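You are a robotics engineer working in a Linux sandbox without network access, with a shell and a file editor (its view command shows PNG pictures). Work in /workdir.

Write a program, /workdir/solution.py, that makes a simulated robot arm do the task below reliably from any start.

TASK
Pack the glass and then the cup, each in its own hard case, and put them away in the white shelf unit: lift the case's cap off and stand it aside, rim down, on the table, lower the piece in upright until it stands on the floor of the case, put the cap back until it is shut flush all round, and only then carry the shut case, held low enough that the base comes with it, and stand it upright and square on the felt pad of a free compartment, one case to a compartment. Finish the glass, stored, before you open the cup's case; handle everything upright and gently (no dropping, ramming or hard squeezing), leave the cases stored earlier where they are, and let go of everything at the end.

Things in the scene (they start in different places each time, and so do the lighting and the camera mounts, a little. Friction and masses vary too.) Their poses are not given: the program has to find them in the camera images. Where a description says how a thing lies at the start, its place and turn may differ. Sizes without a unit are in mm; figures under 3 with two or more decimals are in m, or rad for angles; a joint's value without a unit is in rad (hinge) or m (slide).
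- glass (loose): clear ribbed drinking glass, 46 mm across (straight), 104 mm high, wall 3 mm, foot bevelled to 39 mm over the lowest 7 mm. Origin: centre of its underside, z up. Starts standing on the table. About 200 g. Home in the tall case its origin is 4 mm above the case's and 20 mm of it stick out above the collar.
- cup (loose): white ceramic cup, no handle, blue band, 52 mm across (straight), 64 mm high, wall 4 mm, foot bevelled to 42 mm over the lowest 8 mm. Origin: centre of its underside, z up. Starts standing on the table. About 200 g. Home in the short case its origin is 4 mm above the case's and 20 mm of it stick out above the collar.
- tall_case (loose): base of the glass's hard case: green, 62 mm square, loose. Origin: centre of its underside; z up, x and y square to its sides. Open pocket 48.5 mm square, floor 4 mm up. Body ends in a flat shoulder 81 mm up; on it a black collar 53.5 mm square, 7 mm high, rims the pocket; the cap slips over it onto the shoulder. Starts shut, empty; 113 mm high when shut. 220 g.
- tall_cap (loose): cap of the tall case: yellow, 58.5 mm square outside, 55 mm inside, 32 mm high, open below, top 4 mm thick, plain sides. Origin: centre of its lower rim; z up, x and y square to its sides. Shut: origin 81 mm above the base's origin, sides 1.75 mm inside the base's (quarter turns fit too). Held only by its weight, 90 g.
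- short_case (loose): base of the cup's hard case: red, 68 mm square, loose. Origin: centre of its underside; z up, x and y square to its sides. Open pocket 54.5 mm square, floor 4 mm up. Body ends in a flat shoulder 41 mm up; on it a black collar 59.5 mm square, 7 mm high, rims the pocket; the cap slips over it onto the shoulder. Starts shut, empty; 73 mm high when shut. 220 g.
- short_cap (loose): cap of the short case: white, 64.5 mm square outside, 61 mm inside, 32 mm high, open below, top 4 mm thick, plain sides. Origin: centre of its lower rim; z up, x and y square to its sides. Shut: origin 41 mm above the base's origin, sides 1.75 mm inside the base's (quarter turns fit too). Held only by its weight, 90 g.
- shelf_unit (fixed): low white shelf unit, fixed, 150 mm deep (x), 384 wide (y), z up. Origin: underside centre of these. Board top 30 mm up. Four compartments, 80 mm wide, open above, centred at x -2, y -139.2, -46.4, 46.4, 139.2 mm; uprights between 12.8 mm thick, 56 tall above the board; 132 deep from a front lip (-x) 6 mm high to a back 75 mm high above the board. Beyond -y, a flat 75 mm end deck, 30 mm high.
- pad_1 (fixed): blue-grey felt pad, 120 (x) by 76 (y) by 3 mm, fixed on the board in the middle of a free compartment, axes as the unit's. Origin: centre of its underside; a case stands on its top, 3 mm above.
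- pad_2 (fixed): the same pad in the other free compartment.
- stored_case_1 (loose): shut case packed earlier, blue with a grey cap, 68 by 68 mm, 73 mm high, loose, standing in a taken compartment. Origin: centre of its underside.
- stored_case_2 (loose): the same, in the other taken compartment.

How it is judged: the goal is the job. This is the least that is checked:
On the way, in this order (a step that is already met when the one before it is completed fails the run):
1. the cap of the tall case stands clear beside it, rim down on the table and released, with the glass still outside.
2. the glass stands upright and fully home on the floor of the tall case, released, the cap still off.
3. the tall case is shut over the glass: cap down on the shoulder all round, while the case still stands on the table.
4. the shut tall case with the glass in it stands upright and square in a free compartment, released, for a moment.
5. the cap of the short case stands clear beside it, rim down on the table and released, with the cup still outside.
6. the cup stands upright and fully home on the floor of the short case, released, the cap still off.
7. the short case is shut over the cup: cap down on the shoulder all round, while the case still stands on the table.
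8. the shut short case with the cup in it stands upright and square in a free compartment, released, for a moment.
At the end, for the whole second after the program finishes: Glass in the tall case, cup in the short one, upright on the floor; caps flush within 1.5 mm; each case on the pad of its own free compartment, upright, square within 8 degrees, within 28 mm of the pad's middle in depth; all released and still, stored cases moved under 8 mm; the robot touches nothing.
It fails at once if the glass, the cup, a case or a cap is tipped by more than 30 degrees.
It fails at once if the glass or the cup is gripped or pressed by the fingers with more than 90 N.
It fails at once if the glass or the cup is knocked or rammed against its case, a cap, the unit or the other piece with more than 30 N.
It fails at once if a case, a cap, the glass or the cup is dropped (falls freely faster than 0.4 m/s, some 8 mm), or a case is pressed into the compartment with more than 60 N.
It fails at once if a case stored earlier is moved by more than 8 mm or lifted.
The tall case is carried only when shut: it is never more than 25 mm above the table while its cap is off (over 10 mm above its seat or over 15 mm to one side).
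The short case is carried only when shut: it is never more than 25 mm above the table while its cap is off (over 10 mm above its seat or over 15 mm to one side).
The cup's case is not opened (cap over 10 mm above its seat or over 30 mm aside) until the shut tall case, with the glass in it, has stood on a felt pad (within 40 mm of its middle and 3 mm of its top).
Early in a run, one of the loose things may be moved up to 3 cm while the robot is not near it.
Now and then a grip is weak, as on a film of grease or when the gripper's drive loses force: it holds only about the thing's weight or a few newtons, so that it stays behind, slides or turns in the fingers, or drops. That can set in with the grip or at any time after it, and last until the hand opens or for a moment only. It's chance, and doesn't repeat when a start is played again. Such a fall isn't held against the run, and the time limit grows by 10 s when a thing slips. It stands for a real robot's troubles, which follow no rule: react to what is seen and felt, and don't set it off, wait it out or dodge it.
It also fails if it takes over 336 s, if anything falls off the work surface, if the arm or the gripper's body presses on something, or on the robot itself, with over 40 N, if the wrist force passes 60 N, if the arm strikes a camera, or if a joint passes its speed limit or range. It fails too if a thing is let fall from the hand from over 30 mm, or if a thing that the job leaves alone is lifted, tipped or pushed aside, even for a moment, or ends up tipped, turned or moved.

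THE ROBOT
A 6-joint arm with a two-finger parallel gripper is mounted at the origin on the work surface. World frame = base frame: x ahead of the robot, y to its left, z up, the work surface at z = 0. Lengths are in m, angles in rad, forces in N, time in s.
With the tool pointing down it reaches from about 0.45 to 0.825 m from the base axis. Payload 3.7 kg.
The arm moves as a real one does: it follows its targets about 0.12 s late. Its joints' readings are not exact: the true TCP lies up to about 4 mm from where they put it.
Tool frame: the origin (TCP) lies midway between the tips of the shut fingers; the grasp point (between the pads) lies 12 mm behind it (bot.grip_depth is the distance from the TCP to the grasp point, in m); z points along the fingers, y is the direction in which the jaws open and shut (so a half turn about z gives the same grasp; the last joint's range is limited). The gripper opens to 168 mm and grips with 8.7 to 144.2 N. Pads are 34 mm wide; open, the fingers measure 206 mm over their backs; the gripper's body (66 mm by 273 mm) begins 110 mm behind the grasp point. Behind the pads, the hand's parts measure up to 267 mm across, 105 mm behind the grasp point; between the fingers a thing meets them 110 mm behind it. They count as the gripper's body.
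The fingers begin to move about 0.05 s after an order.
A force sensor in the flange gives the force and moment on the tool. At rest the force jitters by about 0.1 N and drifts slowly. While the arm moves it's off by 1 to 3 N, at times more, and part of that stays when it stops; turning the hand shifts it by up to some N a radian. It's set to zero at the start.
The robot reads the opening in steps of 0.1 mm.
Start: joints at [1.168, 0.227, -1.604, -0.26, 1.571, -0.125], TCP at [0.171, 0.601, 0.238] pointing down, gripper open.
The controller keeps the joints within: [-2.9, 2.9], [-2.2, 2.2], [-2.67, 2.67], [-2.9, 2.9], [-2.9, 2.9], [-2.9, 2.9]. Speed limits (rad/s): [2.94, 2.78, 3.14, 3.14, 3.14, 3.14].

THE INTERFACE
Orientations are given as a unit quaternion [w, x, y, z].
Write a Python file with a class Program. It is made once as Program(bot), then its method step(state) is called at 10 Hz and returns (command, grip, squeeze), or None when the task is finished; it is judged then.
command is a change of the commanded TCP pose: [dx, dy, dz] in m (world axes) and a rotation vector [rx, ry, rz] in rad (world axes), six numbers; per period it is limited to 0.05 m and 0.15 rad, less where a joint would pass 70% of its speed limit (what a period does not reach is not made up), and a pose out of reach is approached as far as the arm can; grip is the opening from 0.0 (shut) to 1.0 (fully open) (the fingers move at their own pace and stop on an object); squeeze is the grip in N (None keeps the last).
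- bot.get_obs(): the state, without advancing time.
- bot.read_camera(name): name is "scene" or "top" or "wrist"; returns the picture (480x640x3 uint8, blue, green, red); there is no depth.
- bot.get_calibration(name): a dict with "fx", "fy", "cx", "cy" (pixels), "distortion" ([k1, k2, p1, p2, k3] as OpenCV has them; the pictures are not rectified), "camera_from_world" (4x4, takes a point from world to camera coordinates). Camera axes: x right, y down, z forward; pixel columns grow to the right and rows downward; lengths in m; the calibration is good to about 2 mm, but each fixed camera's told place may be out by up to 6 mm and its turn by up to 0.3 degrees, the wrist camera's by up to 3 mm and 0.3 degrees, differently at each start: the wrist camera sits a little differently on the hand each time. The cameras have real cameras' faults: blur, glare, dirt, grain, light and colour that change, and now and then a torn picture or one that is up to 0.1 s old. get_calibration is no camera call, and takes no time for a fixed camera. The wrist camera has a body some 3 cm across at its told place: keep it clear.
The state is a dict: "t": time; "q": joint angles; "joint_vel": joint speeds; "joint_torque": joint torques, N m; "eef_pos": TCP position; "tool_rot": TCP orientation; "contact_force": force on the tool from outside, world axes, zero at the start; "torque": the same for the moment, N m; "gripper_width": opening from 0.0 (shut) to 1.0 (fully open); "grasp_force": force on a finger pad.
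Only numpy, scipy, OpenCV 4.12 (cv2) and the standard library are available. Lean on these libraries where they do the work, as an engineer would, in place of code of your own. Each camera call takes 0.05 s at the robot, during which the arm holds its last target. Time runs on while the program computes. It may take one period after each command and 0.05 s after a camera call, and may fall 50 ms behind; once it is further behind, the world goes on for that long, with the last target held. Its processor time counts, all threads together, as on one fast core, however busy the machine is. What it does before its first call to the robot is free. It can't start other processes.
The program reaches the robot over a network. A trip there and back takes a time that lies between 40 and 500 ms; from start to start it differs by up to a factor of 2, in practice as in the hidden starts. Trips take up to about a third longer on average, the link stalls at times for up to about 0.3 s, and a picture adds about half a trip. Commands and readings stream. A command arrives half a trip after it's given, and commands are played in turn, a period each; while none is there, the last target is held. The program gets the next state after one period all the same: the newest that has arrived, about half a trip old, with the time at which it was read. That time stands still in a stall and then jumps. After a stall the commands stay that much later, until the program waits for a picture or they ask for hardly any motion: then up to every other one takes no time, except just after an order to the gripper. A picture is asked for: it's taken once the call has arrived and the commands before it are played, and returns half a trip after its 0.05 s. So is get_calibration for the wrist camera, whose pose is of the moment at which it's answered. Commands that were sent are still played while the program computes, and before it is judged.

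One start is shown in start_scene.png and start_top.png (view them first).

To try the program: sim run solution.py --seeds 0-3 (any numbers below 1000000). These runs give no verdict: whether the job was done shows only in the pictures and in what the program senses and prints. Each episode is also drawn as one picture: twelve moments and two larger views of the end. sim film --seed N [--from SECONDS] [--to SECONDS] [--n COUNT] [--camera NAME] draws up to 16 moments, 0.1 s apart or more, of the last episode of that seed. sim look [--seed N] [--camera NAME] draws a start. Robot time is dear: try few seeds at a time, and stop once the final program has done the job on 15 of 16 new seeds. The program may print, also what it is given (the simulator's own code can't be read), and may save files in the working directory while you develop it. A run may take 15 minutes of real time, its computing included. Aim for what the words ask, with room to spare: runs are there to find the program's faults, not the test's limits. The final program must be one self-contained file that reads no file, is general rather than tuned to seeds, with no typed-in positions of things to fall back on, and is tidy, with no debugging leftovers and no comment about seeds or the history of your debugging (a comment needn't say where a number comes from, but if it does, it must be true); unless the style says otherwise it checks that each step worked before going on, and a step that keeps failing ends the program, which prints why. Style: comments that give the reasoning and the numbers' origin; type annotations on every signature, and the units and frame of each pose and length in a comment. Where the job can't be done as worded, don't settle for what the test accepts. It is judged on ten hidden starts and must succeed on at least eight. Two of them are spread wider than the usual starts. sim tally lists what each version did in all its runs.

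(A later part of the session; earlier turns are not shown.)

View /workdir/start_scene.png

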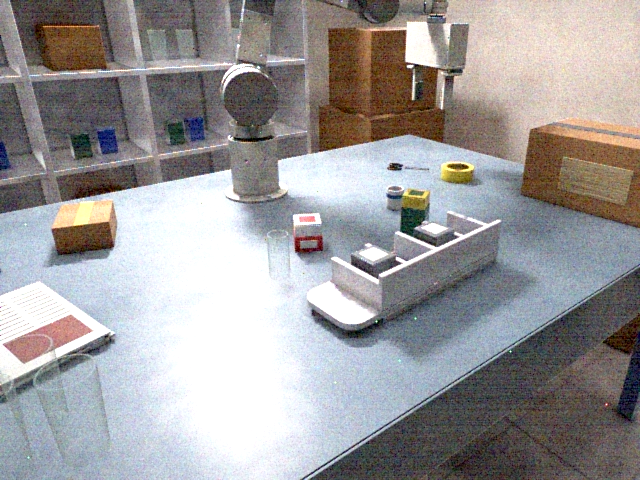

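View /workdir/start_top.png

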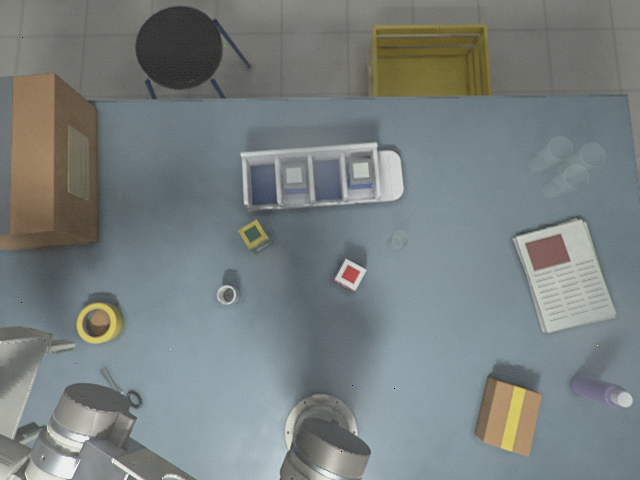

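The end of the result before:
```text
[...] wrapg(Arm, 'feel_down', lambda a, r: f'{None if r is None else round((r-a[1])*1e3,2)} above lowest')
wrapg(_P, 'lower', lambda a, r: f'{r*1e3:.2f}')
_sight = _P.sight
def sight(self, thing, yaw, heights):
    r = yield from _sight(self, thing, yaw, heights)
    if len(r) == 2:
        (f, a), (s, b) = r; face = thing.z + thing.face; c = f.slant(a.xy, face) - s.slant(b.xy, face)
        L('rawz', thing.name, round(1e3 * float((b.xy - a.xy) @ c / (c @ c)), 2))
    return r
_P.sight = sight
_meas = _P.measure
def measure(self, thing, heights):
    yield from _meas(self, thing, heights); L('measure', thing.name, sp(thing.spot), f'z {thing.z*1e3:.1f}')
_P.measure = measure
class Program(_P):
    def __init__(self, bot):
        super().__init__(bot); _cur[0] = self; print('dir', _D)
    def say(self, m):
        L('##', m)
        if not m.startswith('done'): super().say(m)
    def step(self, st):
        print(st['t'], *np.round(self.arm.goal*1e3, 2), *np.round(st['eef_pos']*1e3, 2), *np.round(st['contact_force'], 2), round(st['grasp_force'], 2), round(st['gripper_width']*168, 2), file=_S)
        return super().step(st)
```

```bash
cd /workdir && cat src/b_vision.py
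```

```bash
cd /workdir && cat src/c_scene.py; sed -n 1,200p d/r13/log.txt | tail -70
```

```text
# ---------------------------------------------------------------------------------------------
# Vision. The height of every top face is known, so a picture is warped onto the plane of that
# face. In such a plan view the face has its true shape and size, whatever the viewpoint.
# ---------------------------------------------------------------------------------------------

@dataclass(frozen=True)
class Grid:
    """A metric raster: columns along x and rows along y of `centre`'s frame."""

    centre: Spot
    half: tuple[float, float]  # m, from the centre to the border along x and y
    step: float  # m per cell

    @property
    def middle(self) -> Array:
        """(column, row) of the centre."""
        return np.round(np.array(self.half) / self.step).astype(int)

    def offsets(self) -> Array:
        """(rows, columns, 2): each cell's place in the grid's own frame, m."""
        return np.dstack(np.meshgrid(*(np.arange(-n, n + 1) * self.step for n in self.middle)))

    def points(self) -> Array:
        """(rows, columns, 2): each cell's world xy, m."""
        return self.centre.xy + self.offsets() @ turn(self.centre.yaw).T

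    def world(self, row: float, column: float) -> Array:
        """World xy (m) of a cell."""
        return self.centre.at(*(np.array([column, row]) - self.middle) * self.step)

    def cell(self, xy: Array) -> tuple[Array, Array]:
        """Rows and columns of the cells nearest to world points `xy` (..., 2) (m)."""
        nearest = np.round(self.centre.local(xy) / self.step).astype(int) + self.middle
        nearest = np.clip(nearest, 0, 2 * self.middle)
        return nearest[..., 1], nearest[..., 0]


@dataclass(frozen=True)
class Shot:
    """A picture (float BGR), its lens, and the camera's pose (4x4, camera to world, m)."""

    image: Array
    matrix: Array
    distortion: Array
    pose: Array

    def plan(self, grid: Grid, z: float) -> Array:
        """The picture warped onto `grid`, laid level at height `z` (m)."""
        world_from_cell = np.zeros((4, 3))
        world_from_cell[:2, :2] = turn(grid.centre.yaw) * grid.step
        world_from_cell[:, 2] = [*grid.world(0, 0), z, 1]
        cell_from_ray = np.linalg.inv(np.linalg.inv(self.pose)[:3] @ world_from_cell)
        size = tuple(int(n) for n in 2 * grid.middle + 1)
        maps = cv2.initUndistortRectifyMap(self.matrix, self.distortion, cell_from_ray, np.eye(3),
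                                           size, cv2.CV_32FC1)
        warped = cv2.remap(self.image, *maps, cv2.INTER_CUBIC, borderMode=cv2.BORDER_REPLICATE)
        return np.clip(warped, 0, 255)

    def glares(self, xy: Array) -> bool:
        """Whether the table around world `xy` (m) is washed out, which would hide a rim."""
        patch = self.plan(Grid(Spot(xy), (50 * MM,) * 2, 2 * MM), 0.08)
        return bool(np.mean(patch.min(axis=2) > 235) > 0.2)

    def slant(self, xy: Array, z: float) -> Array:
        """How far (m, world xy) the line of sight through (`xy`, `z`) moves per m of height."""
        return (xy - self.pose[:2, 3]) / (z - self.pose[2, 3])


@dataclass(frozen=True)
class Match:
    """Where a search or fit puts a thing, and how well the picture agrees (about 0 to 1)."""

    spot: Spot
    score: float


def lightness(plan: Array) -> Array:
    """Log brightness, in which contrast does not depend on the lighting's strength."""
    return np.log(plan.mean(axis=2) + 10)


def tint(plan: Array, more: int, less: int) -> Array:
    """Log ratio of two colour channels."""
    return np.log((plan[..., more] + 20) / (plan[..., less] + 20))


def band_pass(image: Array, fine: float, coarse: float) -> Array:
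    """Keeps the detail between two blur widths (cells): drops grain, shading and glare."""
    return cv2.GaussianBlur(image, (0, 0), fine) - cv2.GaussianBlur(image, (0, 0), coarse)


def correlate(image: Array, pattern: Array, support: Array, floor: float) -> Array:
    """Correlation coefficient of `image` with `pattern` over `support`, at every cell.

    `floor` is added to the image's spread, so that bare table with a faint chance likeness
    scores low.
    """
    weight = (support / support.sum()).astype(np.float32)
    pattern = pattern - (pattern * weight).sum()
    kernel = (pattern * weight / np.sqrt((pattern ** 2 * weight).sum())).astype(np.float32)
    variance = cv2.filter2D(image ** 2, -1, weight) - cv2.filter2D(image, -1, weight) ** 2
    return cv2.filter2D(image, -1, kernel) / np.sqrt(np.maximum(variance, 0) + floor ** 2)


def inside(offsets: Array, half: Sequence[float], step: float) -> Array:
    """How far (0 to 1) cells of size `step` at `offsets` lie in a centred rectangle (all m)."""
    return np.clip((np.array(half) - np.abs(offsets)) / step + 0.5, 0, 1).prod(axis=-1)


def peaks(profiles: Array) -> Array:
    """Where each row has its maximum, in cells, to a fraction of one."""
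    index = profiles[:, 1:-1].argmax(axis=1) + 1
    before, top, after = (profiles[np.arange(len(index)), index + k] for k in (-1, 0, 1))
    shift = 0.5 * (after - before) / np.maximum(2 * top - before - after, 1e-9)
    return index + np.clip(shift, -1, 1)


def search(grid: Grid, yaws: Array, score: Callable[[float], Array], allowed: Array) -> Match:
    """The best `allowed` cell and yaw (rad, grid frame), given a map of scores for each yaw."""
    scores = np.where(allowed, np.array([score(yaw) for yaw in yaws]), -1)
    scores = np.pad(scores, ((0, 0), (1, 1), (1, 1)), constant_values=-1)
    index, row, column = np.unravel_index(scores.argmax(), scores.shape)
    row, column = peaks(scores[index, None, :, column])[0], peaks(scores[index, None, row])[0]
    spot = Spot(grid.world(row - 1, column - 1), grid.centre.yaw + yaws[index])
    return Match(spot, float(scores.max()))


def find_cap(shot: Shot, kit: Kit, grid: Grid, z: float, allowed: Array) -> Match:
    """The best match for a cap whose top is at height `z` (m).

    Both the colour and the brightness of the label and its light border have to match: the
    clutter has yellow and red things too.
    """
    plan = shot.plan(grid, z)
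    colour = tint(plan, BLUE, RED) if kit is GLASS else tint(plan, RED, GREEN)  # high on the label
    shade = -np.log(plan[..., kit.dark] + 10)
    offsets = Grid(grid.centre, (0.7 * kit.cap,) * 2, grid.step).offsets()

    def score(yaw: float) -> Array:
        local = offsets @ turn(yaw)
        label = inside(local, [kit.label / 2] * 2, grid.step)
        top = inside(local, [kit.cap / 2 - 2 * MM] * 2, grid.step)
        return np.minimum(correlate(colour, label, top, 0.04), correlate(shade, label, top, 0.04))

    return search(grid, np.radians(np.arange(-40, 50, 10)), score, allowed)


def find_base(shot: Shot, kit: Kit, grid: Grid, z: float, allowed: Array) -> Match:
    """The best match for an open base, by its coloured shoulder at height `z` (m)."""
    colour = tint(shot.plan(grid, z), kit.colour, BLUE)
    offsets = Grid(grid.centre, (0.8 * kit.body,) * 2, grid.step).offsets()

    def score(yaw: float) -> Array:
        local = offsets @ turn(yaw)
        collar, body, surround = (inside(local, [side / 2] * 2, grid.step) for side in
                                  (kit.collar + 2 * MM, kit.body, kit.body + 8 * MM))
        return correlate(colour, body, surround - collar, 0.04)

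    return search(grid, np.radians(np.arange(-44, 46, 4)), score, allowed)


def find_piece(shot: Shot, kit: Kit, grid: Grid, z: float, allowed: Array,
               floor: float = 0.006, expected: bool = False) -> Match:
    """The best match for the piece's rim at height `z` (m); about 1 for a true rim.

    Clear glass is lighter than a dull table and darker than a shining one, so only the
    direction of edges counts, not their sign or strength: how well they run along the rim's two
    circles. Edges much weaker than `floor` (change in log brightness per mm) are left out.

    Seen aslant, the rim's inner edge can pass for its outer one. If the piece is `expected` in
    the middle of the grid, a match elsewhere therefore has to be clearly better.
    """
    blur = max(0.5 * MM / grid.step, 0.7)  # cells
    plan = cv2.GaussianBlur(np.log(shot.plan(grid, z) + 20), (0, 0), blur)
    along_y, along_x = np.gradient(plan, grid.step / MM, axis=(0, 1))
    xx, yy, xy = ((a * b).mean(axis=2) for a, b in
                  ((along_x, along_x), (along_y, along_y), (along_x, along_y)))
    energy = cv2.GaussianBlur(xx + yy, (0, 0), 3 * blur) + floor ** 2
    offsets = Grid(grid.centre, (0.6 * kit.diameter,) * 2, grid.step).offsets()
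    radius = np.linalg.norm(offsets, axis=2)
    angle = np.arctan2(offsets[..., 1], offsets[..., 0])
    circles = sum(np.exp(-0.5 * ((radius - edge) / (blur * grid.step)) ** 2)
                  for edge in (kit.diameter / 2, kit.diameter / 2 - kit.wall))
    quarters = []
    for side in range(4):
        arc = circles * np.maximum(np.cos(angle - side * QUARTER), 0) ** 2
        arc /= arc.sum()
        # Doubling the angles makes opposite directions equal.
        quarters.append(cv2.filter2D((xx - yy) / energy, -1, arc * np.cos(2 * angle))
                        + cv2.filter2D(2 * xy / energy, -1, arc * np.sin(2 * angle)))
    # The two weakest quarters decide, since a round shadow has half a ring to show.
    scores = np.sort(quarters, axis=0)[:2].mean(axis=0)
    best = search(grid, np.zeros(1), lambda _: scores, allowed)
    if not expected:
        return best
    near = search(grid, np.zeros(1), lambda _: scores, np.linalg.norm(grid.offsets(), axis=2) < 1.5 * MM)
    return near if near.score > best.score - 0.2 else best


def find_shelf(shot: Shot, grid: Grid) -> Match:
    """The best match for the comb that the uprights and the back make from above."""
    def match(area: Grid, yaws: Array, within: float) -> Match:
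        detail = band_pass(lightness(shot.plan(area, UPRIGHT_TOP)), 0.7, 12 * MM / area.step)
        offsets = Grid(area.centre, (0.22, 0.22), area.step).offsets()

        def score(yaw: float) -> Array:
            local = offsets @ turn(yaw)
            bars = [inside(local - (0, y), (SHELF_HALF[0], UPRIGHT_WIDTH / 2), area.step)
                    for y in UPRIGHT_YS]
            bars.append(inside(local - (74 * MM, 0), (6 * MM, SHELF_HALF[1]), area.step))
            comb = band_pass(np.max(bars, axis=0), 0.7, 12 * MM / area.step)
            return correlate(detail, comb, inside(local, SHELF_HALF + 15 * MM, area.step), 0.2)

        return search(area, yaws, score, np.linalg.norm(area.offsets(), axis=2) < within)

    rough = match(replace(grid, step=4 * MM), np.radians(np.arange(-45, 46, 3)), np.inf).spot
    return match(Grid(rough, (0.11, 0.23), 2 * MM), np.radians(np.arange(-2, 2.1, 0.5)), 10 * MM)


def find_pad(shot: Shot, guess: Spot) -> Match:
    """The best match within 25 mm of `guess` for a felt pad seen from straight above.

    Its edges are often lost in the uprights' shadows, so its whole area is matched: blue where
    it is lit and black where it is not, and either way less red than the white around it.
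    """
    grid = Grid(guess, (0.1, 0.08), MM)
    plan = np.log(shot.plan(grid, PAD_TOP) + 10)
    felt = 0.5 * plan[..., BLUE] - plan[..., RED]
    offsets = Grid(guess, (75 * MM, 55 * MM), MM).offsets()
    pad, surround = (inside(offsets, PAD_HALF + margin, MM) for margin in (MM, 7 * MM))
    return search(grid, np.zeros(1), lambda _: correlate(felt, pad, surround, 0.05),
                  np.linalg.norm(grid.offsets(), axis=2) < 25 * MM)


def free_bays(shot: Shot, shelf: Spot) -> list[int]:
    """The two compartments whose middles are bluest: felt there, a grey cap in the others."""
    def blueness(y: float) -> float:
        patch = Grid(Spot(shelf.at(BAY_X, y), shelf.yaw), (40 * MM, 15 * MM), 2 * MM)
        return float(np.median(tint(shot.plan(patch, PAD_TOP), BLUE, RED)))

    return sorted(int(bay) for bay in np.argsort([blueness(y) for y in BAY_YS])[-2:])


def robust_solve(rows: Array, values: Array) -> tuple[Array, Array]:
    """Solves rows @ x = values (m), discounting outliers; returns x and what is left over (m)."""
    solution = np.zeros(rows.shape[1])
    for loss in ("soft_l1", "cauchy"):  # the convex loss finds the start for the harsher one
        solution = optimize.least_squares(lambda x: rows @ x - values / MM, solution,
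                                          jac=lambda _: rows.copy(), loss=loss, f_scale=0.2).x
    return solution * MM, rows @ solution * MM - values


def fit_rectangle(shot: Shot, guess: Spot, z: float, half: Sequence[float], reach: float,
                  feature: Callable[[Array], Array], sides: Sequence[int] = (0, 1, 2, 3)) -> Match:
    """Fits a level rectangle (half sides `half`, height `z`) whose edges lie within `reach` of
    `guess`'s (all m) and across which `feature` rises outwards. `sides` counts quarter turns
    from its +x side. The score is the share of edge samples that agree with the result.

    The size is left free, up to 1.5 mm a side: blur and overexposure move all edges alike,
    which then does not move the centre.
    """
    step, samples, margin = 0.25 * MM, 8, 8  # under half a pixel; per side; cells for the filter
    spot, growth = guess, 0.0
    for window in np.minimum(reach, (reach, 2 * MM, 1.5 * MM)):
        rows, misses = [], []
        for side in sides:
            depth, width = half[side % 2] + growth, 0.8 * half[1 - side % 2]
            facing = Spot(spot.xy, spot.yaw + side * QUARTER)
            strip = Grid(Spot(facing.at(depth, 0), facing.yaw), (window + margin * step, width), step)
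            slope = ndimage.gaussian_filter1d(feature(shot.plan(strip, z)), 2.0, order=1)
            bands = np.array_split(np.arange(len(slope)), samples)
            places = peaks(np.array([slope[band, margin:-margin].mean(axis=0) for band in bands]))
            for band, place in zip(bands, places):
                along = (band.mean() - strip.middle[1]) * step
                rows.append([np.cos(side * QUARTER), np.sin(side * QUARTER), -along, 1])
                misses.append((place + margin - strip.middle[0]) * step)
        change, errors = robust_solve(np.array(rows), np.array(misses))
        spot, growth = Spot(spot.at(*change[:2]), spot.yaw + change[2]), growth + change[3]
    agreement = float(np.mean(np.abs(errors) < 0.5 * MM))
    return Match(spot, agreement if abs(growth) < 1.5 * MM else 0.0)


def fit_label(shot: Shot, kit: Kit, guess: Spot, z: float,
              sides: Sequence[int] = (0, 1, 2, 3)) -> Match:
    """Fits the label on a cap whose top is at height `z` (m)."""
    return fit_rectangle(shot, guess, z, [kit.label / 2] * 2, 6 * MM,
                         lambda plan: plan[..., kit.dark], sides)


def fit_shoulder(shot: Shot, kit: Kit, guess: Spot, z: float) -> Match:
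    """Fits an open base's outline, seen from straight above; its shoulder is at `z` (m).

    The edges are rounded. The shaded ones have no colour to speak of, and the lit ones can be as
    bright as the table, so colour and brightness err opposite ways; their mean is taken.
    """
    half = [kit.body / 2] * 2
    colour = fit_rectangle(shot, guess, z, half, 3 * MM,
                           lambda plan: plan[..., BLUE] - plan[..., kit.colour])
    bright = fit_rectangle(shot, colour.spot, z, half, 1.5 * MM, lambda plan: plan[..., kit.dark])
    if bright.score < 0.7 or bright.spot.distance(colour.spot) > 0.8 * MM:  # a highlight misled it
        return colour
    mean = Spot((colour.spot.xy + bright.spot.xy) / 2, (colour.spot.yaw + bright.spot.yaw) / 2)
    return Match(mean, max(colour.score, bright.score))
```

```text
# ---------------------------------------------------------------------------------------------
# The scene: where things are believed to be, and what room that leaves for the hand.
# ---------------------------------------------------------------------------------------------

TABLE = Grid(Spot(np.array([0.55, 0.0])), (0.35, 0.66), 10 * MM)  # spans the arm's reach in front
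NEAREST, FARTHEST = 0.41, 0.82  # m from the base axis; the elbow's limit sets in near 0.40
MAX_TWIST = 2.2  # rad between the hand's yaw and its bearing; the last joint ends at 2.9
JAW_PLAY = 6 * MM  # between each open finger and the thing, for errors of about 2 mm


@dataclass(eq=False)
class Thing:
    """A loose thing: a "piece", a "base" or a "cap". Lengths in m."""

    kit: Kit
    part: str
    spot: Spot
    z: float  # height of its underside
    seen: bool = False  # the wrist camera has found it since it was last disturbed
    measured: bool = False  # and its height has been checked too
    misfits: int = 0  # how often it has had to be set aside because it would not go home

    @property
    def name(self) -> str:
        """What the messages call it."""
        return self.kit.piece if self.part == "piece" else f"{self.kit.case} case's {self.part}"

    @property
    def width(self) -> float:
        """Between the fingers, m."""
        return {"piece": self.kit.diameter, "base": self.kit.body, "cap": self.kit.cap}[self.part]

    @property
    def face(self) -> float:
        """From its underside to the face that the cameras measure, m."""
        return {"piece": self.kit.height, "base": self.kit.shoulder, "cap": CAP_HEIGHT}[self.part]

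    @property
    def grip(self) -> float:
        """From its underside to the fingertips that hold it, m.

        A piece is held by 16 of the 20 mm that stay above the collar. A cap and a base are held
        by their top 20 mm, so that the fingers touch only the one that is meant.
        """
        return self.face - (16 * MM if self.part == "piece" else 20 * MM)

    def stacked(self, other: Thing) -> bool:
        """Whether it is in, on or under `other`: side by side they are at least 50 mm apart."""
        return self.spot.distance(other.spot) < 40 * MM

    def doubt(self) -> None:
        """Notes that it may have moved."""
        self.seen = self.measured = False

    def block(self, margin: float = 0.0) -> Block:
        """The space it takes up, with `margin` (m) all round."""
        if self.part == "piece":
            return Block(self.spot, (0, 0), self.z + self.face, self.width / 2 + margin)
        collar = COLLAR_HEIGHT if self.part == "base" else 0
        return Block(self.spot, (self.width / 2,) * 2, self.z + self.face + collar, margin)


@dataclass(frozen=True)
class Block:
    """An obstacle from the table up to `top`: a rectangle, grown all round by `radius` (all m)."""

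    spot: Spot
    half: Sequence[float]
    top: float
    radius: float = 0.0

    def gap(self, xy: Array) -> Array:
        """Distance (m) from its side to world points (..., 2); negative inside."""
        excess = np.abs(self.spot.local(xy)) - self.half
        return (np.linalg.norm(np.maximum(excess, 0), axis=-1)
                + np.minimum(excess.max(axis=-1), 0) - self.radius)


def bearing(xy: Array) -> float:
    """Direction (rad) of world `xy` from the arm's base."""
    return float(np.arctan2(xy[1], xy[0]))


def grasp_yaws(xy: Array, square_to: Optional[float], period: float = QUARTER) -> Array:
    """Hand yaws (rad) within the wrist's range at `xy`: any, or `square_to` plus whole periods."""
    if square_to is None:
        yaws = bearing(xy) + np.radians(np.arange(-90, 91, 5))
    else:
        yaws = wrap(square_to, period) + period * np.arange(-4, 5)
    return yaws[np.abs(yaws - bearing(xy)) < MAX_TWIST]


class Scene:
    """What is on the table; first filled in from a picture of the top camera."""

    def __init__(self, overview: Shot) -> None:
        shelf = find_shelf(overview, TABLE)
        if shelf.score < 0.25:  # a true match scores 0.4 to 0.5
            raise Failure("the top camera does not show the shelf unit")
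        self.shelf = shelf.spot
        self.bays = free_bays(overview, self.shelf)
        self.things: list[Thing] = []
        caps = {kit: self.add(overview, kit, "cap", kit.shoulder) for kit in (GLASS, CUP)}
        bases = {kit: Thing(kit, "base", cap.spot, 0.0) for kit, cap in caps.items()}
        self.things += bases.values()
        cup = self.add(overview, CUP, "piece", 0.0)
        self.clutter = self.find_clutter(overview)
        glass = self.add(overview, GLASS, "piece", 0.0)  # faint: last, when the rest is known
        self.sets = {piece.kit: (piece, bases[piece.kit], caps[piece.kit]) for piece in (glass, cup)}

    def add(self, overview: Shot, kit: Kit, part: str, z: float) -> Thing:
        """Enters a thing whose underside is at height `z` (m) where it most likely is."""
        thing = Thing(kit, part, TABLE.centre, z)
        thing.spot = self.spot_from_top(overview, thing, [])
        self.things.append(thing)
        return thing

    def spot_from_top(self, overview: Shot, thing: Thing, ruled_out: Sequence[Spot]) -> Spot:
        """The likeliest place for `thing` on the table, away from the spots `ruled_out`."""
        grid = replace(TABLE, step=(1.5 if thing.part == "piece" else 3) * MM)
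        points = grid.points()
        coarse = TABLE.points()
        reach = np.linalg.norm(coarse, axis=2)
        allowed = (reach > NEAREST - 0.04) & (reach < FARTHEST + 0.02)
        others = [other.block() for other in self.things if other is not thing
                  and (other.kit is not thing.kit or thing.part == "piece")]
        tried = [Block(spot, (0, 0), 0, 40 * MM) for spot in ruled_out]
        for block in self.shelf_blocks() + others + tried:
            allowed &= block.gap(coarse) > 15 * MM
        if thing.name == "glass" and len(ruled_out) < 3:  # round clutter is the less likely
            allowed &= self.clutter > 30 * MM
        arguments = (overview, thing.kit, grid, thing.z + thing.face, allowed[TABLE.cell(points)])
        if thing.part == "piece":  # only the white cup has strong edges; the glass's are faint
            return find_piece(*arguments, floor=0.03 if thing.kit is CUP else 0.002).spot
        return (find_cap if thing.part == "cap" else find_base)(*arguments).spot

    def find_clutter(self, overview: Shot) -> Array:
        """For each cell of TABLE, the distance (m) to strong edges of anything not in the job."""
        grid = replace(TABLE, step=TABLE.step / 4)
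        plan = np.log(overview.plan(grid, 0.02) + 20)
        edges = np.abs(band_pass(plan, 1.0, 4.0)).max(axis=2) > 0.1
        patches, _ = ndimage.label(ndimage.binary_dilation(edges, np.ones((4, 4))))
        large = np.bincount(patches.ravel()) > 150  # about (3 cm)^2; less is dirt on the lens
        edges = ((patches > 0) & large[patches])[::4, ::4]
        for block in self.shelf_blocks() + [thing.block() for thing in self.things]:
            edges &= block.gap(TABLE.points()) > 70 * MM  # its sides and its shadow are no clutter
        return ndimage.distance_transform_edt(~edges) * TABLE.step

    def bay(self, index: int) -> Spot:
        """The middle of a compartment, with the unit's axes."""
        return Spot(self.shelf.at(BAY_X, BAY_YS[index]), self.shelf.yaw)

    def shelf_blocks(self) -> list[Block]:
        """The unit and the cases stored earlier."""
        def block(x: float, y: float, half: Sequence[float], top: float) -> Block:
            return Block(Spot(self.shelf.at(x, y), self.shelf.yaw), half, top)

        depth, width = SHELF_HALF
        return [block(0, 0, SHELF_HALF, LIP_TOP),
                block(0, -width - DECK_LENGTH / 2, (depth, DECK_LENGTH / 2), DECK_TOP),
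                block(depth - 5 * MM, 0, (6 * MM, width), BACK_TOP),
                *(block(0, y, (depth, UPRIGHT_WIDTH / 2), UPRIGHT_TOP) for y in UPRIGHT_YS),
                *(block(BAY_X, BAY_YS[bay], PAD_HALF, STORED_TOP)
                  for bay in range(4) if bay not in self.bays)]

    def enter(self, thing: Thing, spot: Spot, z: float) -> None:
        """Notes where `thing` has shown, its underside at `z` (m); a shut case goes with its cap."""
        if thing.part == "cap" and z > 0:
            for under in self.sets[thing.kit][:2]:
                if under.stacked(thing) and not under.seen:
                    under.spot = spot
        thing.spot, thing.z = spot, z

    def over_shelf(self, xy: Array) -> bool:
        """Whether world `xy` (m) lies over the shelf unit."""
        return any(block.gap(xy) < 0 for block in self.shelf_blocks())

    def sure_of(self, thing: Thing) -> bool:
        """Whether the wrist camera has found `thing`, or what it is stacked with, where it is."""
        return any(other.seen and other.stacked(thing) for other in self.things)

    def stands_alone(self, thing: Thing) -> bool:
        """Whether there is nothing but the table for `thing` to stand on."""
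        others = [other.block() for other in self.things if other is not thing]
        return all(block.gap(thing.spot.xy) > thing.width / 2 for block in self.shelf_blocks() + others)

    def loose_blocks(self, leave_out: Sequence[Thing]) -> list[Block]:
        """The loose things. One that only the top camera has seen may be 1 cm off and may have
        been moved 3 cm since, so it counts as that much larger."""
        return [thing.block(0.0 if self.sure_of(thing) else 40 * MM)
                for thing in self.things if thing not in leave_out]

    def hand_gap(self, hand: Spot, z: float, opening: float, leave_out: Sequence[Thing]) -> float:
        """The least side room (m) of a hand with its TCP at `hand` and height `z` (m)."""
        fingers = (FINGER_WIDTH / 2, opening / 2 + FINGER_THICKNESS)
        blocks = self.shelf_blocks() + self.loose_blocks(leave_out)
        gap = np.inf
        for half, bottom in ((fingers, z), (BODY_HALF, z + BODY_ABOVE_TCP)):
            local = np.dstack(np.meshgrid(*(np.linspace(-h, h, int(h / (3 * MM))) for h in half)))
            points = hand.xy + local @ turn(hand.yaw).T
            gap = min([gap] + [block.gap(points).min() for block in blocks
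                               if block.top + 4 * MM > bottom])
        return float(gap)

    def best_yaw(self, thing: Thing, places: Sequence[tuple[Array, float]], yaws: Array,
                 liked: float) -> tuple[float, float]:
        """Of `yaws` (rad), the one for holding `thing` at all `places` (xy and the height of its
        underside, m), and its side room (m). Room counts up to 15 mm, then nearness to `liked`."""
        def room(yaw: float) -> float:
            return min(self.hand_gap(
                Spot(xy, yaw), z + thing.grip, thing.width + 2 * JAW_PLAY,
                [other for other in self.things if other is thing
                 or np.linalg.norm(other.spot.xy - xy) < 20 * MM]) for xy, z in places)

        rooms = np.array([room(yaw) for yaw in yaws])
        best = np.argmax(np.minimum(rooms, 15 * MM) - MM * np.abs(yaws - liked))
        return float(yaws[best]), float(rooms[best])

    def free_spot(self, load: Load, near: Array, yaw: float) -> Array:
        """The bare patch of table (world xy, m) nearest to `near` on which to stand `load`."""
        points = TABLE.points()
        reach = np.linalg.norm(points, axis=2)
        free = (reach > 0.45) & (reach < 0.76) & (self.clutter > load.radius + 10 * MM)
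        free &= np.abs(yaw - np.arctan2(points[..., 1], points[..., 0])) < MAX_TWIST
        for block in self.shelf_blocks() + self.loose_blocks(load.things):
            free &= block.gap(points) > load.radius + 25 * MM
        for xy in sorted(points[free], key=lambda point: np.linalg.norm(point - near)):
            if self.best_yaw(load.thing, [(xy, 0.0)], np.array([yaw]), yaw)[1] > 15 * MM:
                return xy
        raise Failure(f"there is no free patch of table for the {load.thing.name}")

    def levels(self, load: Load, points: Array, blocks: Sequence[Block]) -> Array:
        """The height (m) at which `load`'s underside can pass over `points`, at any yaw."""
        levels = np.full(points.shape[:-1], load.low_level)
        for block in blocks:
            # 22 mm is more than it can slide without leaving the fingers.
            near = block.gap(points) < load.radius + 14 * MM
            levels[near] = np.maximum(levels[near], block.top + 22 * MM)
        return levels

    def route(self, load: Load, start: Array, end: Array) -> list[tuple[float, list[Array]]]:
        """A way from `start` to `end` (world xy, m), low and around things where it can be.

        Returns level legs: the height of the load's underside (m) and the corners to pass.
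        """
        points = TABLE.points()
        levels = self.levels(load, points, self.shelf_blocks() + self.loose_blocks(load.things))
        near_clutter = self.clutter < load.radius
        levels[near_clutter] = np.maximum(levels[near_clutter], 0.1)  # taken to be that low
        reach = np.linalg.norm(points, axis=2)
        inner = min(NEAREST, np.linalg.norm(start) - TABLE.step, np.linalg.norm(end) - TABLE.step)
        levels[(reach < inner) | (reach > FARTHEST)] = 100.0  # out of reach: too dear to be chosen

        # Passing over something costs as much as a detour some three times as long.
        cost = np.where(levels > load.low_level + MM, 2 + 10 * levels, 1).ravel()
        pairs = spatial.cKDTree(points.reshape(-1, 2)).query_pairs(1.5 * TABLE.step,
                                                                   output_type="ndarray")
        lengths = np.linalg.norm(np.diff(points.reshape(-1, 2)[pairs], axis=1)[:, 0], axis=1)
        graph = sparse.csr_matrix((lengths * cost[pairs].mean(axis=1), pairs.T), (cost.size,) * 2)
        first, last = (np.ravel_multi_index(TABLE.cell(xy), levels.shape) for xy in (start, end))
        _, towards_end = csgraph.dijkstra(graph, False, last, return_predecessors=True)
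        cells = [first]
        while cells[-1] != last:
            cells.append(towards_end[cells[-1]])
        path = np.vstack([start, points.reshape(-1, 2)[cells], end])
        heights = levels[TABLE.cell(path)]

        def leg(begin: int, finish: int) -> tuple[float, list[Array]]:
            level = heights[begin:finish + 1].max()
            corners = []
            while begin < finish:  # straight to the farthest point that this level allows
                begin = next(ahead for ahead in range(finish, begin, -1) if ahead == begin + 1 or
                             levels[TABLE.cell(np.linspace(path[begin], path[ahead], 100))].max()
                             <= level)
                corners.append(path[begin])
            return float(level), corners

        # For less than about 10 cm it is not worth coming down.
        low = ndimage.binary_opening(heights <= load.low_level + MM, np.ones(9))
        ends = np.flatnonzero(low & ~ndimage.binary_erosion(low))
        cuts = [0, *ends, len(path) - 1]
        return [leg(begin, finish) for begin, finish in zip(cuts, cuts[1:]) if finish > begin]


@dataclass
class Load:
    """What the hand holds."""

    thing: Thing  # the one between the fingers
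    riders: list[Thing]  # those that it carries: a shut case's piece and cap
    mark: Optional[Spot] = None  # where its top showed when it was gripped, in the hand's frame
    ahead: float = 0.0  # m by which its axis is off the TCP along tool x; the jaws centre it in y

    @property
    def things(self) -> list[Thing]:
        """All that moves with the hand; the last is the one that shows from above."""
        return [self.thing] + self.riders

    @property
    def top(self) -> float:
        """From the TCP up to the face that shows, m."""
        shown = self.things[-1]
        return shown.z + shown.face - self.thing.z - self.thing.grip

    @property
    def low_level(self) -> float:
        """The height (m) of its underside over bare table: just so high that, should it slide
        out, it stands clear below the moving fingers and is not dragged over."""
        return self.top + 6 * MM

    @property
    def radius(self) -> float:
        """Of the circle that it and the fingers sweep, m."""
        return float(np.hypot(self.thing.width / 2 + FINGER_THICKNESS, FINGER_WIDTH / 2))


  94.6 feel_down 7.17 above lowest
  94.6 find_piece #31 glass (424.85,430.77,-19.34) 0.53
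  94.6 sight_load glass None w 44.7 f 9.0
  94.6 slide 0.00
  94.6 lower 6.03
  96.8 best_yaw glass -19 room 22
  96.8 route [423.25 430.49] [(110, [[480, 560]])]
 100.9 feel_down 8.21 above lowest
 100.9 find_piece #32 glass (482.05,560.75,-19.34) 0.71
 100.9 sight_load glass (0.64,-0.72,0.00) w 44.7 f 9.1
 100.9 slide 0.03
 100.9 lower 5.18
 103.0 ## setback in 'put the glass in': the glass caught on its case
 104.7 find_base #33 glass (421.93,429.94,-22.84) 0.79
 104.7 fit_shoulder #33 glass (421.64,430.51,-22.76) 0.91
 104.7 best_yaw glass -21 room 62
 106.8 find_piece #34 glass (480.89,561.27,-19.34) 0.91
 106.8 measure glass (480.89,561.27,-19.34) z 0.0
 106.8 best_yaw glass -21 room 64
 106.8 best_yaw glass -21 room 64
 109.3 find_piece #35 glass (481.39,561.23,-20.55) 1.15
 109.3 sight_load glass (0.81,-0.17,0.00) w 58.0 f 0.0
 111.1 find_piece #36 glass (481.53,560.75,-20.59) 0.98
 111.1 sight_load glass (0.77,-0.30,0.00) w 44.7 f 22.0
 111.7 best_yaw glass -19 room 322
 111.7 route [480.89 561.27] [(110, [[423, 429]])]
 112.2 find_piece #37 glass (481.60,560.79,-20.59) 1.14
 112.2 sight_load glass (0.83,-0.29,0.00) w 44.7 f 22.0
 112.2 slide 0.14
 117.4 feel_down None above lowest
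 118.3 feel_down 3.2 above lowest
 118.3 find_piece #38 glass (425.45,429.13,-19.40) 0.79
 118.3 sight_load glass (0.66,-0.28,0.00) w 44.7 f 22.0
 118.3 slide -0.23
 120.4 feel_down None above lowest
 122.2 feel_down None above lowest
 125.9 feel_down 3.47 above lowest
 125.9 lower 0.47
 129.0 find_base #39 glass (421.69,430.06,-22.76) 0.75
 129.0 fit_shoulder #39 glass (421.53,430.41,-22.65) 0.84
 129.0 best_yaw glass -19 room 322
 129.0 find_piece #39 glass (422.66,430.60,-19.40) 1.19
 131.0 find_piece #40 glass (423.01,430.52,-19.40) 1.01
 131.0 rawz glass -1.1
 131.0 measure glass (422.66,430.60,-19.40) z 4.0
 131.0 ## done: put the glass in
 131.0 measure tall case's cap (380.51,330.41,-23.03) z 0.0
 131.0 best_yaw tall case's cap -23 room 23
 131.0 best_yaw tall case's cap -23 room 23
 134.2 fit_label #41 glass (380.45,330.34,-23.06) 1.00
 134.2 sight_load tall case's cap (0.04,-0.11,-0.03) w 70.5 f 0.0
 136.2 fit_label #42 glass (380.70,330.56,-23.00) 1.00
 136.2 sight_load tall case's cap (-0.05,-0.04,0.02) w 58.6 f 9.0
 136.8 best_yaw tall case's cap -23 room 321
 136.8 route [380.51 330.41] [(130, [[422, 429]])]
 137.2 fit_label #43 glass (380.35,330.33,-22.94) 1.00
 137.2 sight_load tall case's cap (-0.07,-0.07,0.08) w 58.6 f 9.0
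 137.2 slide -0.03
 143.4 feel_down None above lowest
 145.6 feel_down 2.88 above lowest
 145.6 lower -0.12
 147.4 best_yaw tall case's cap -23 room 320
 148.7 find_cap #44 glass (423.04,430.28,-22.65) 0.98
 148.7 fit_label #44 glass (423.02,430.24,-22.67) 1.00
 150.6 find_cap #45 glass (423.03,430.40,-22.67) 0.99
 150.6 fit_label #45 glass (423.06,430.40,-22.68) 1.00
 150.6 rawz tall case's cap 0.1
 150.6 measure tall case's cap (423.02,430.24,-22.67) z 81.0
 150.6 ## done: shut the tall case
 150.6 ## stopping: test over
```

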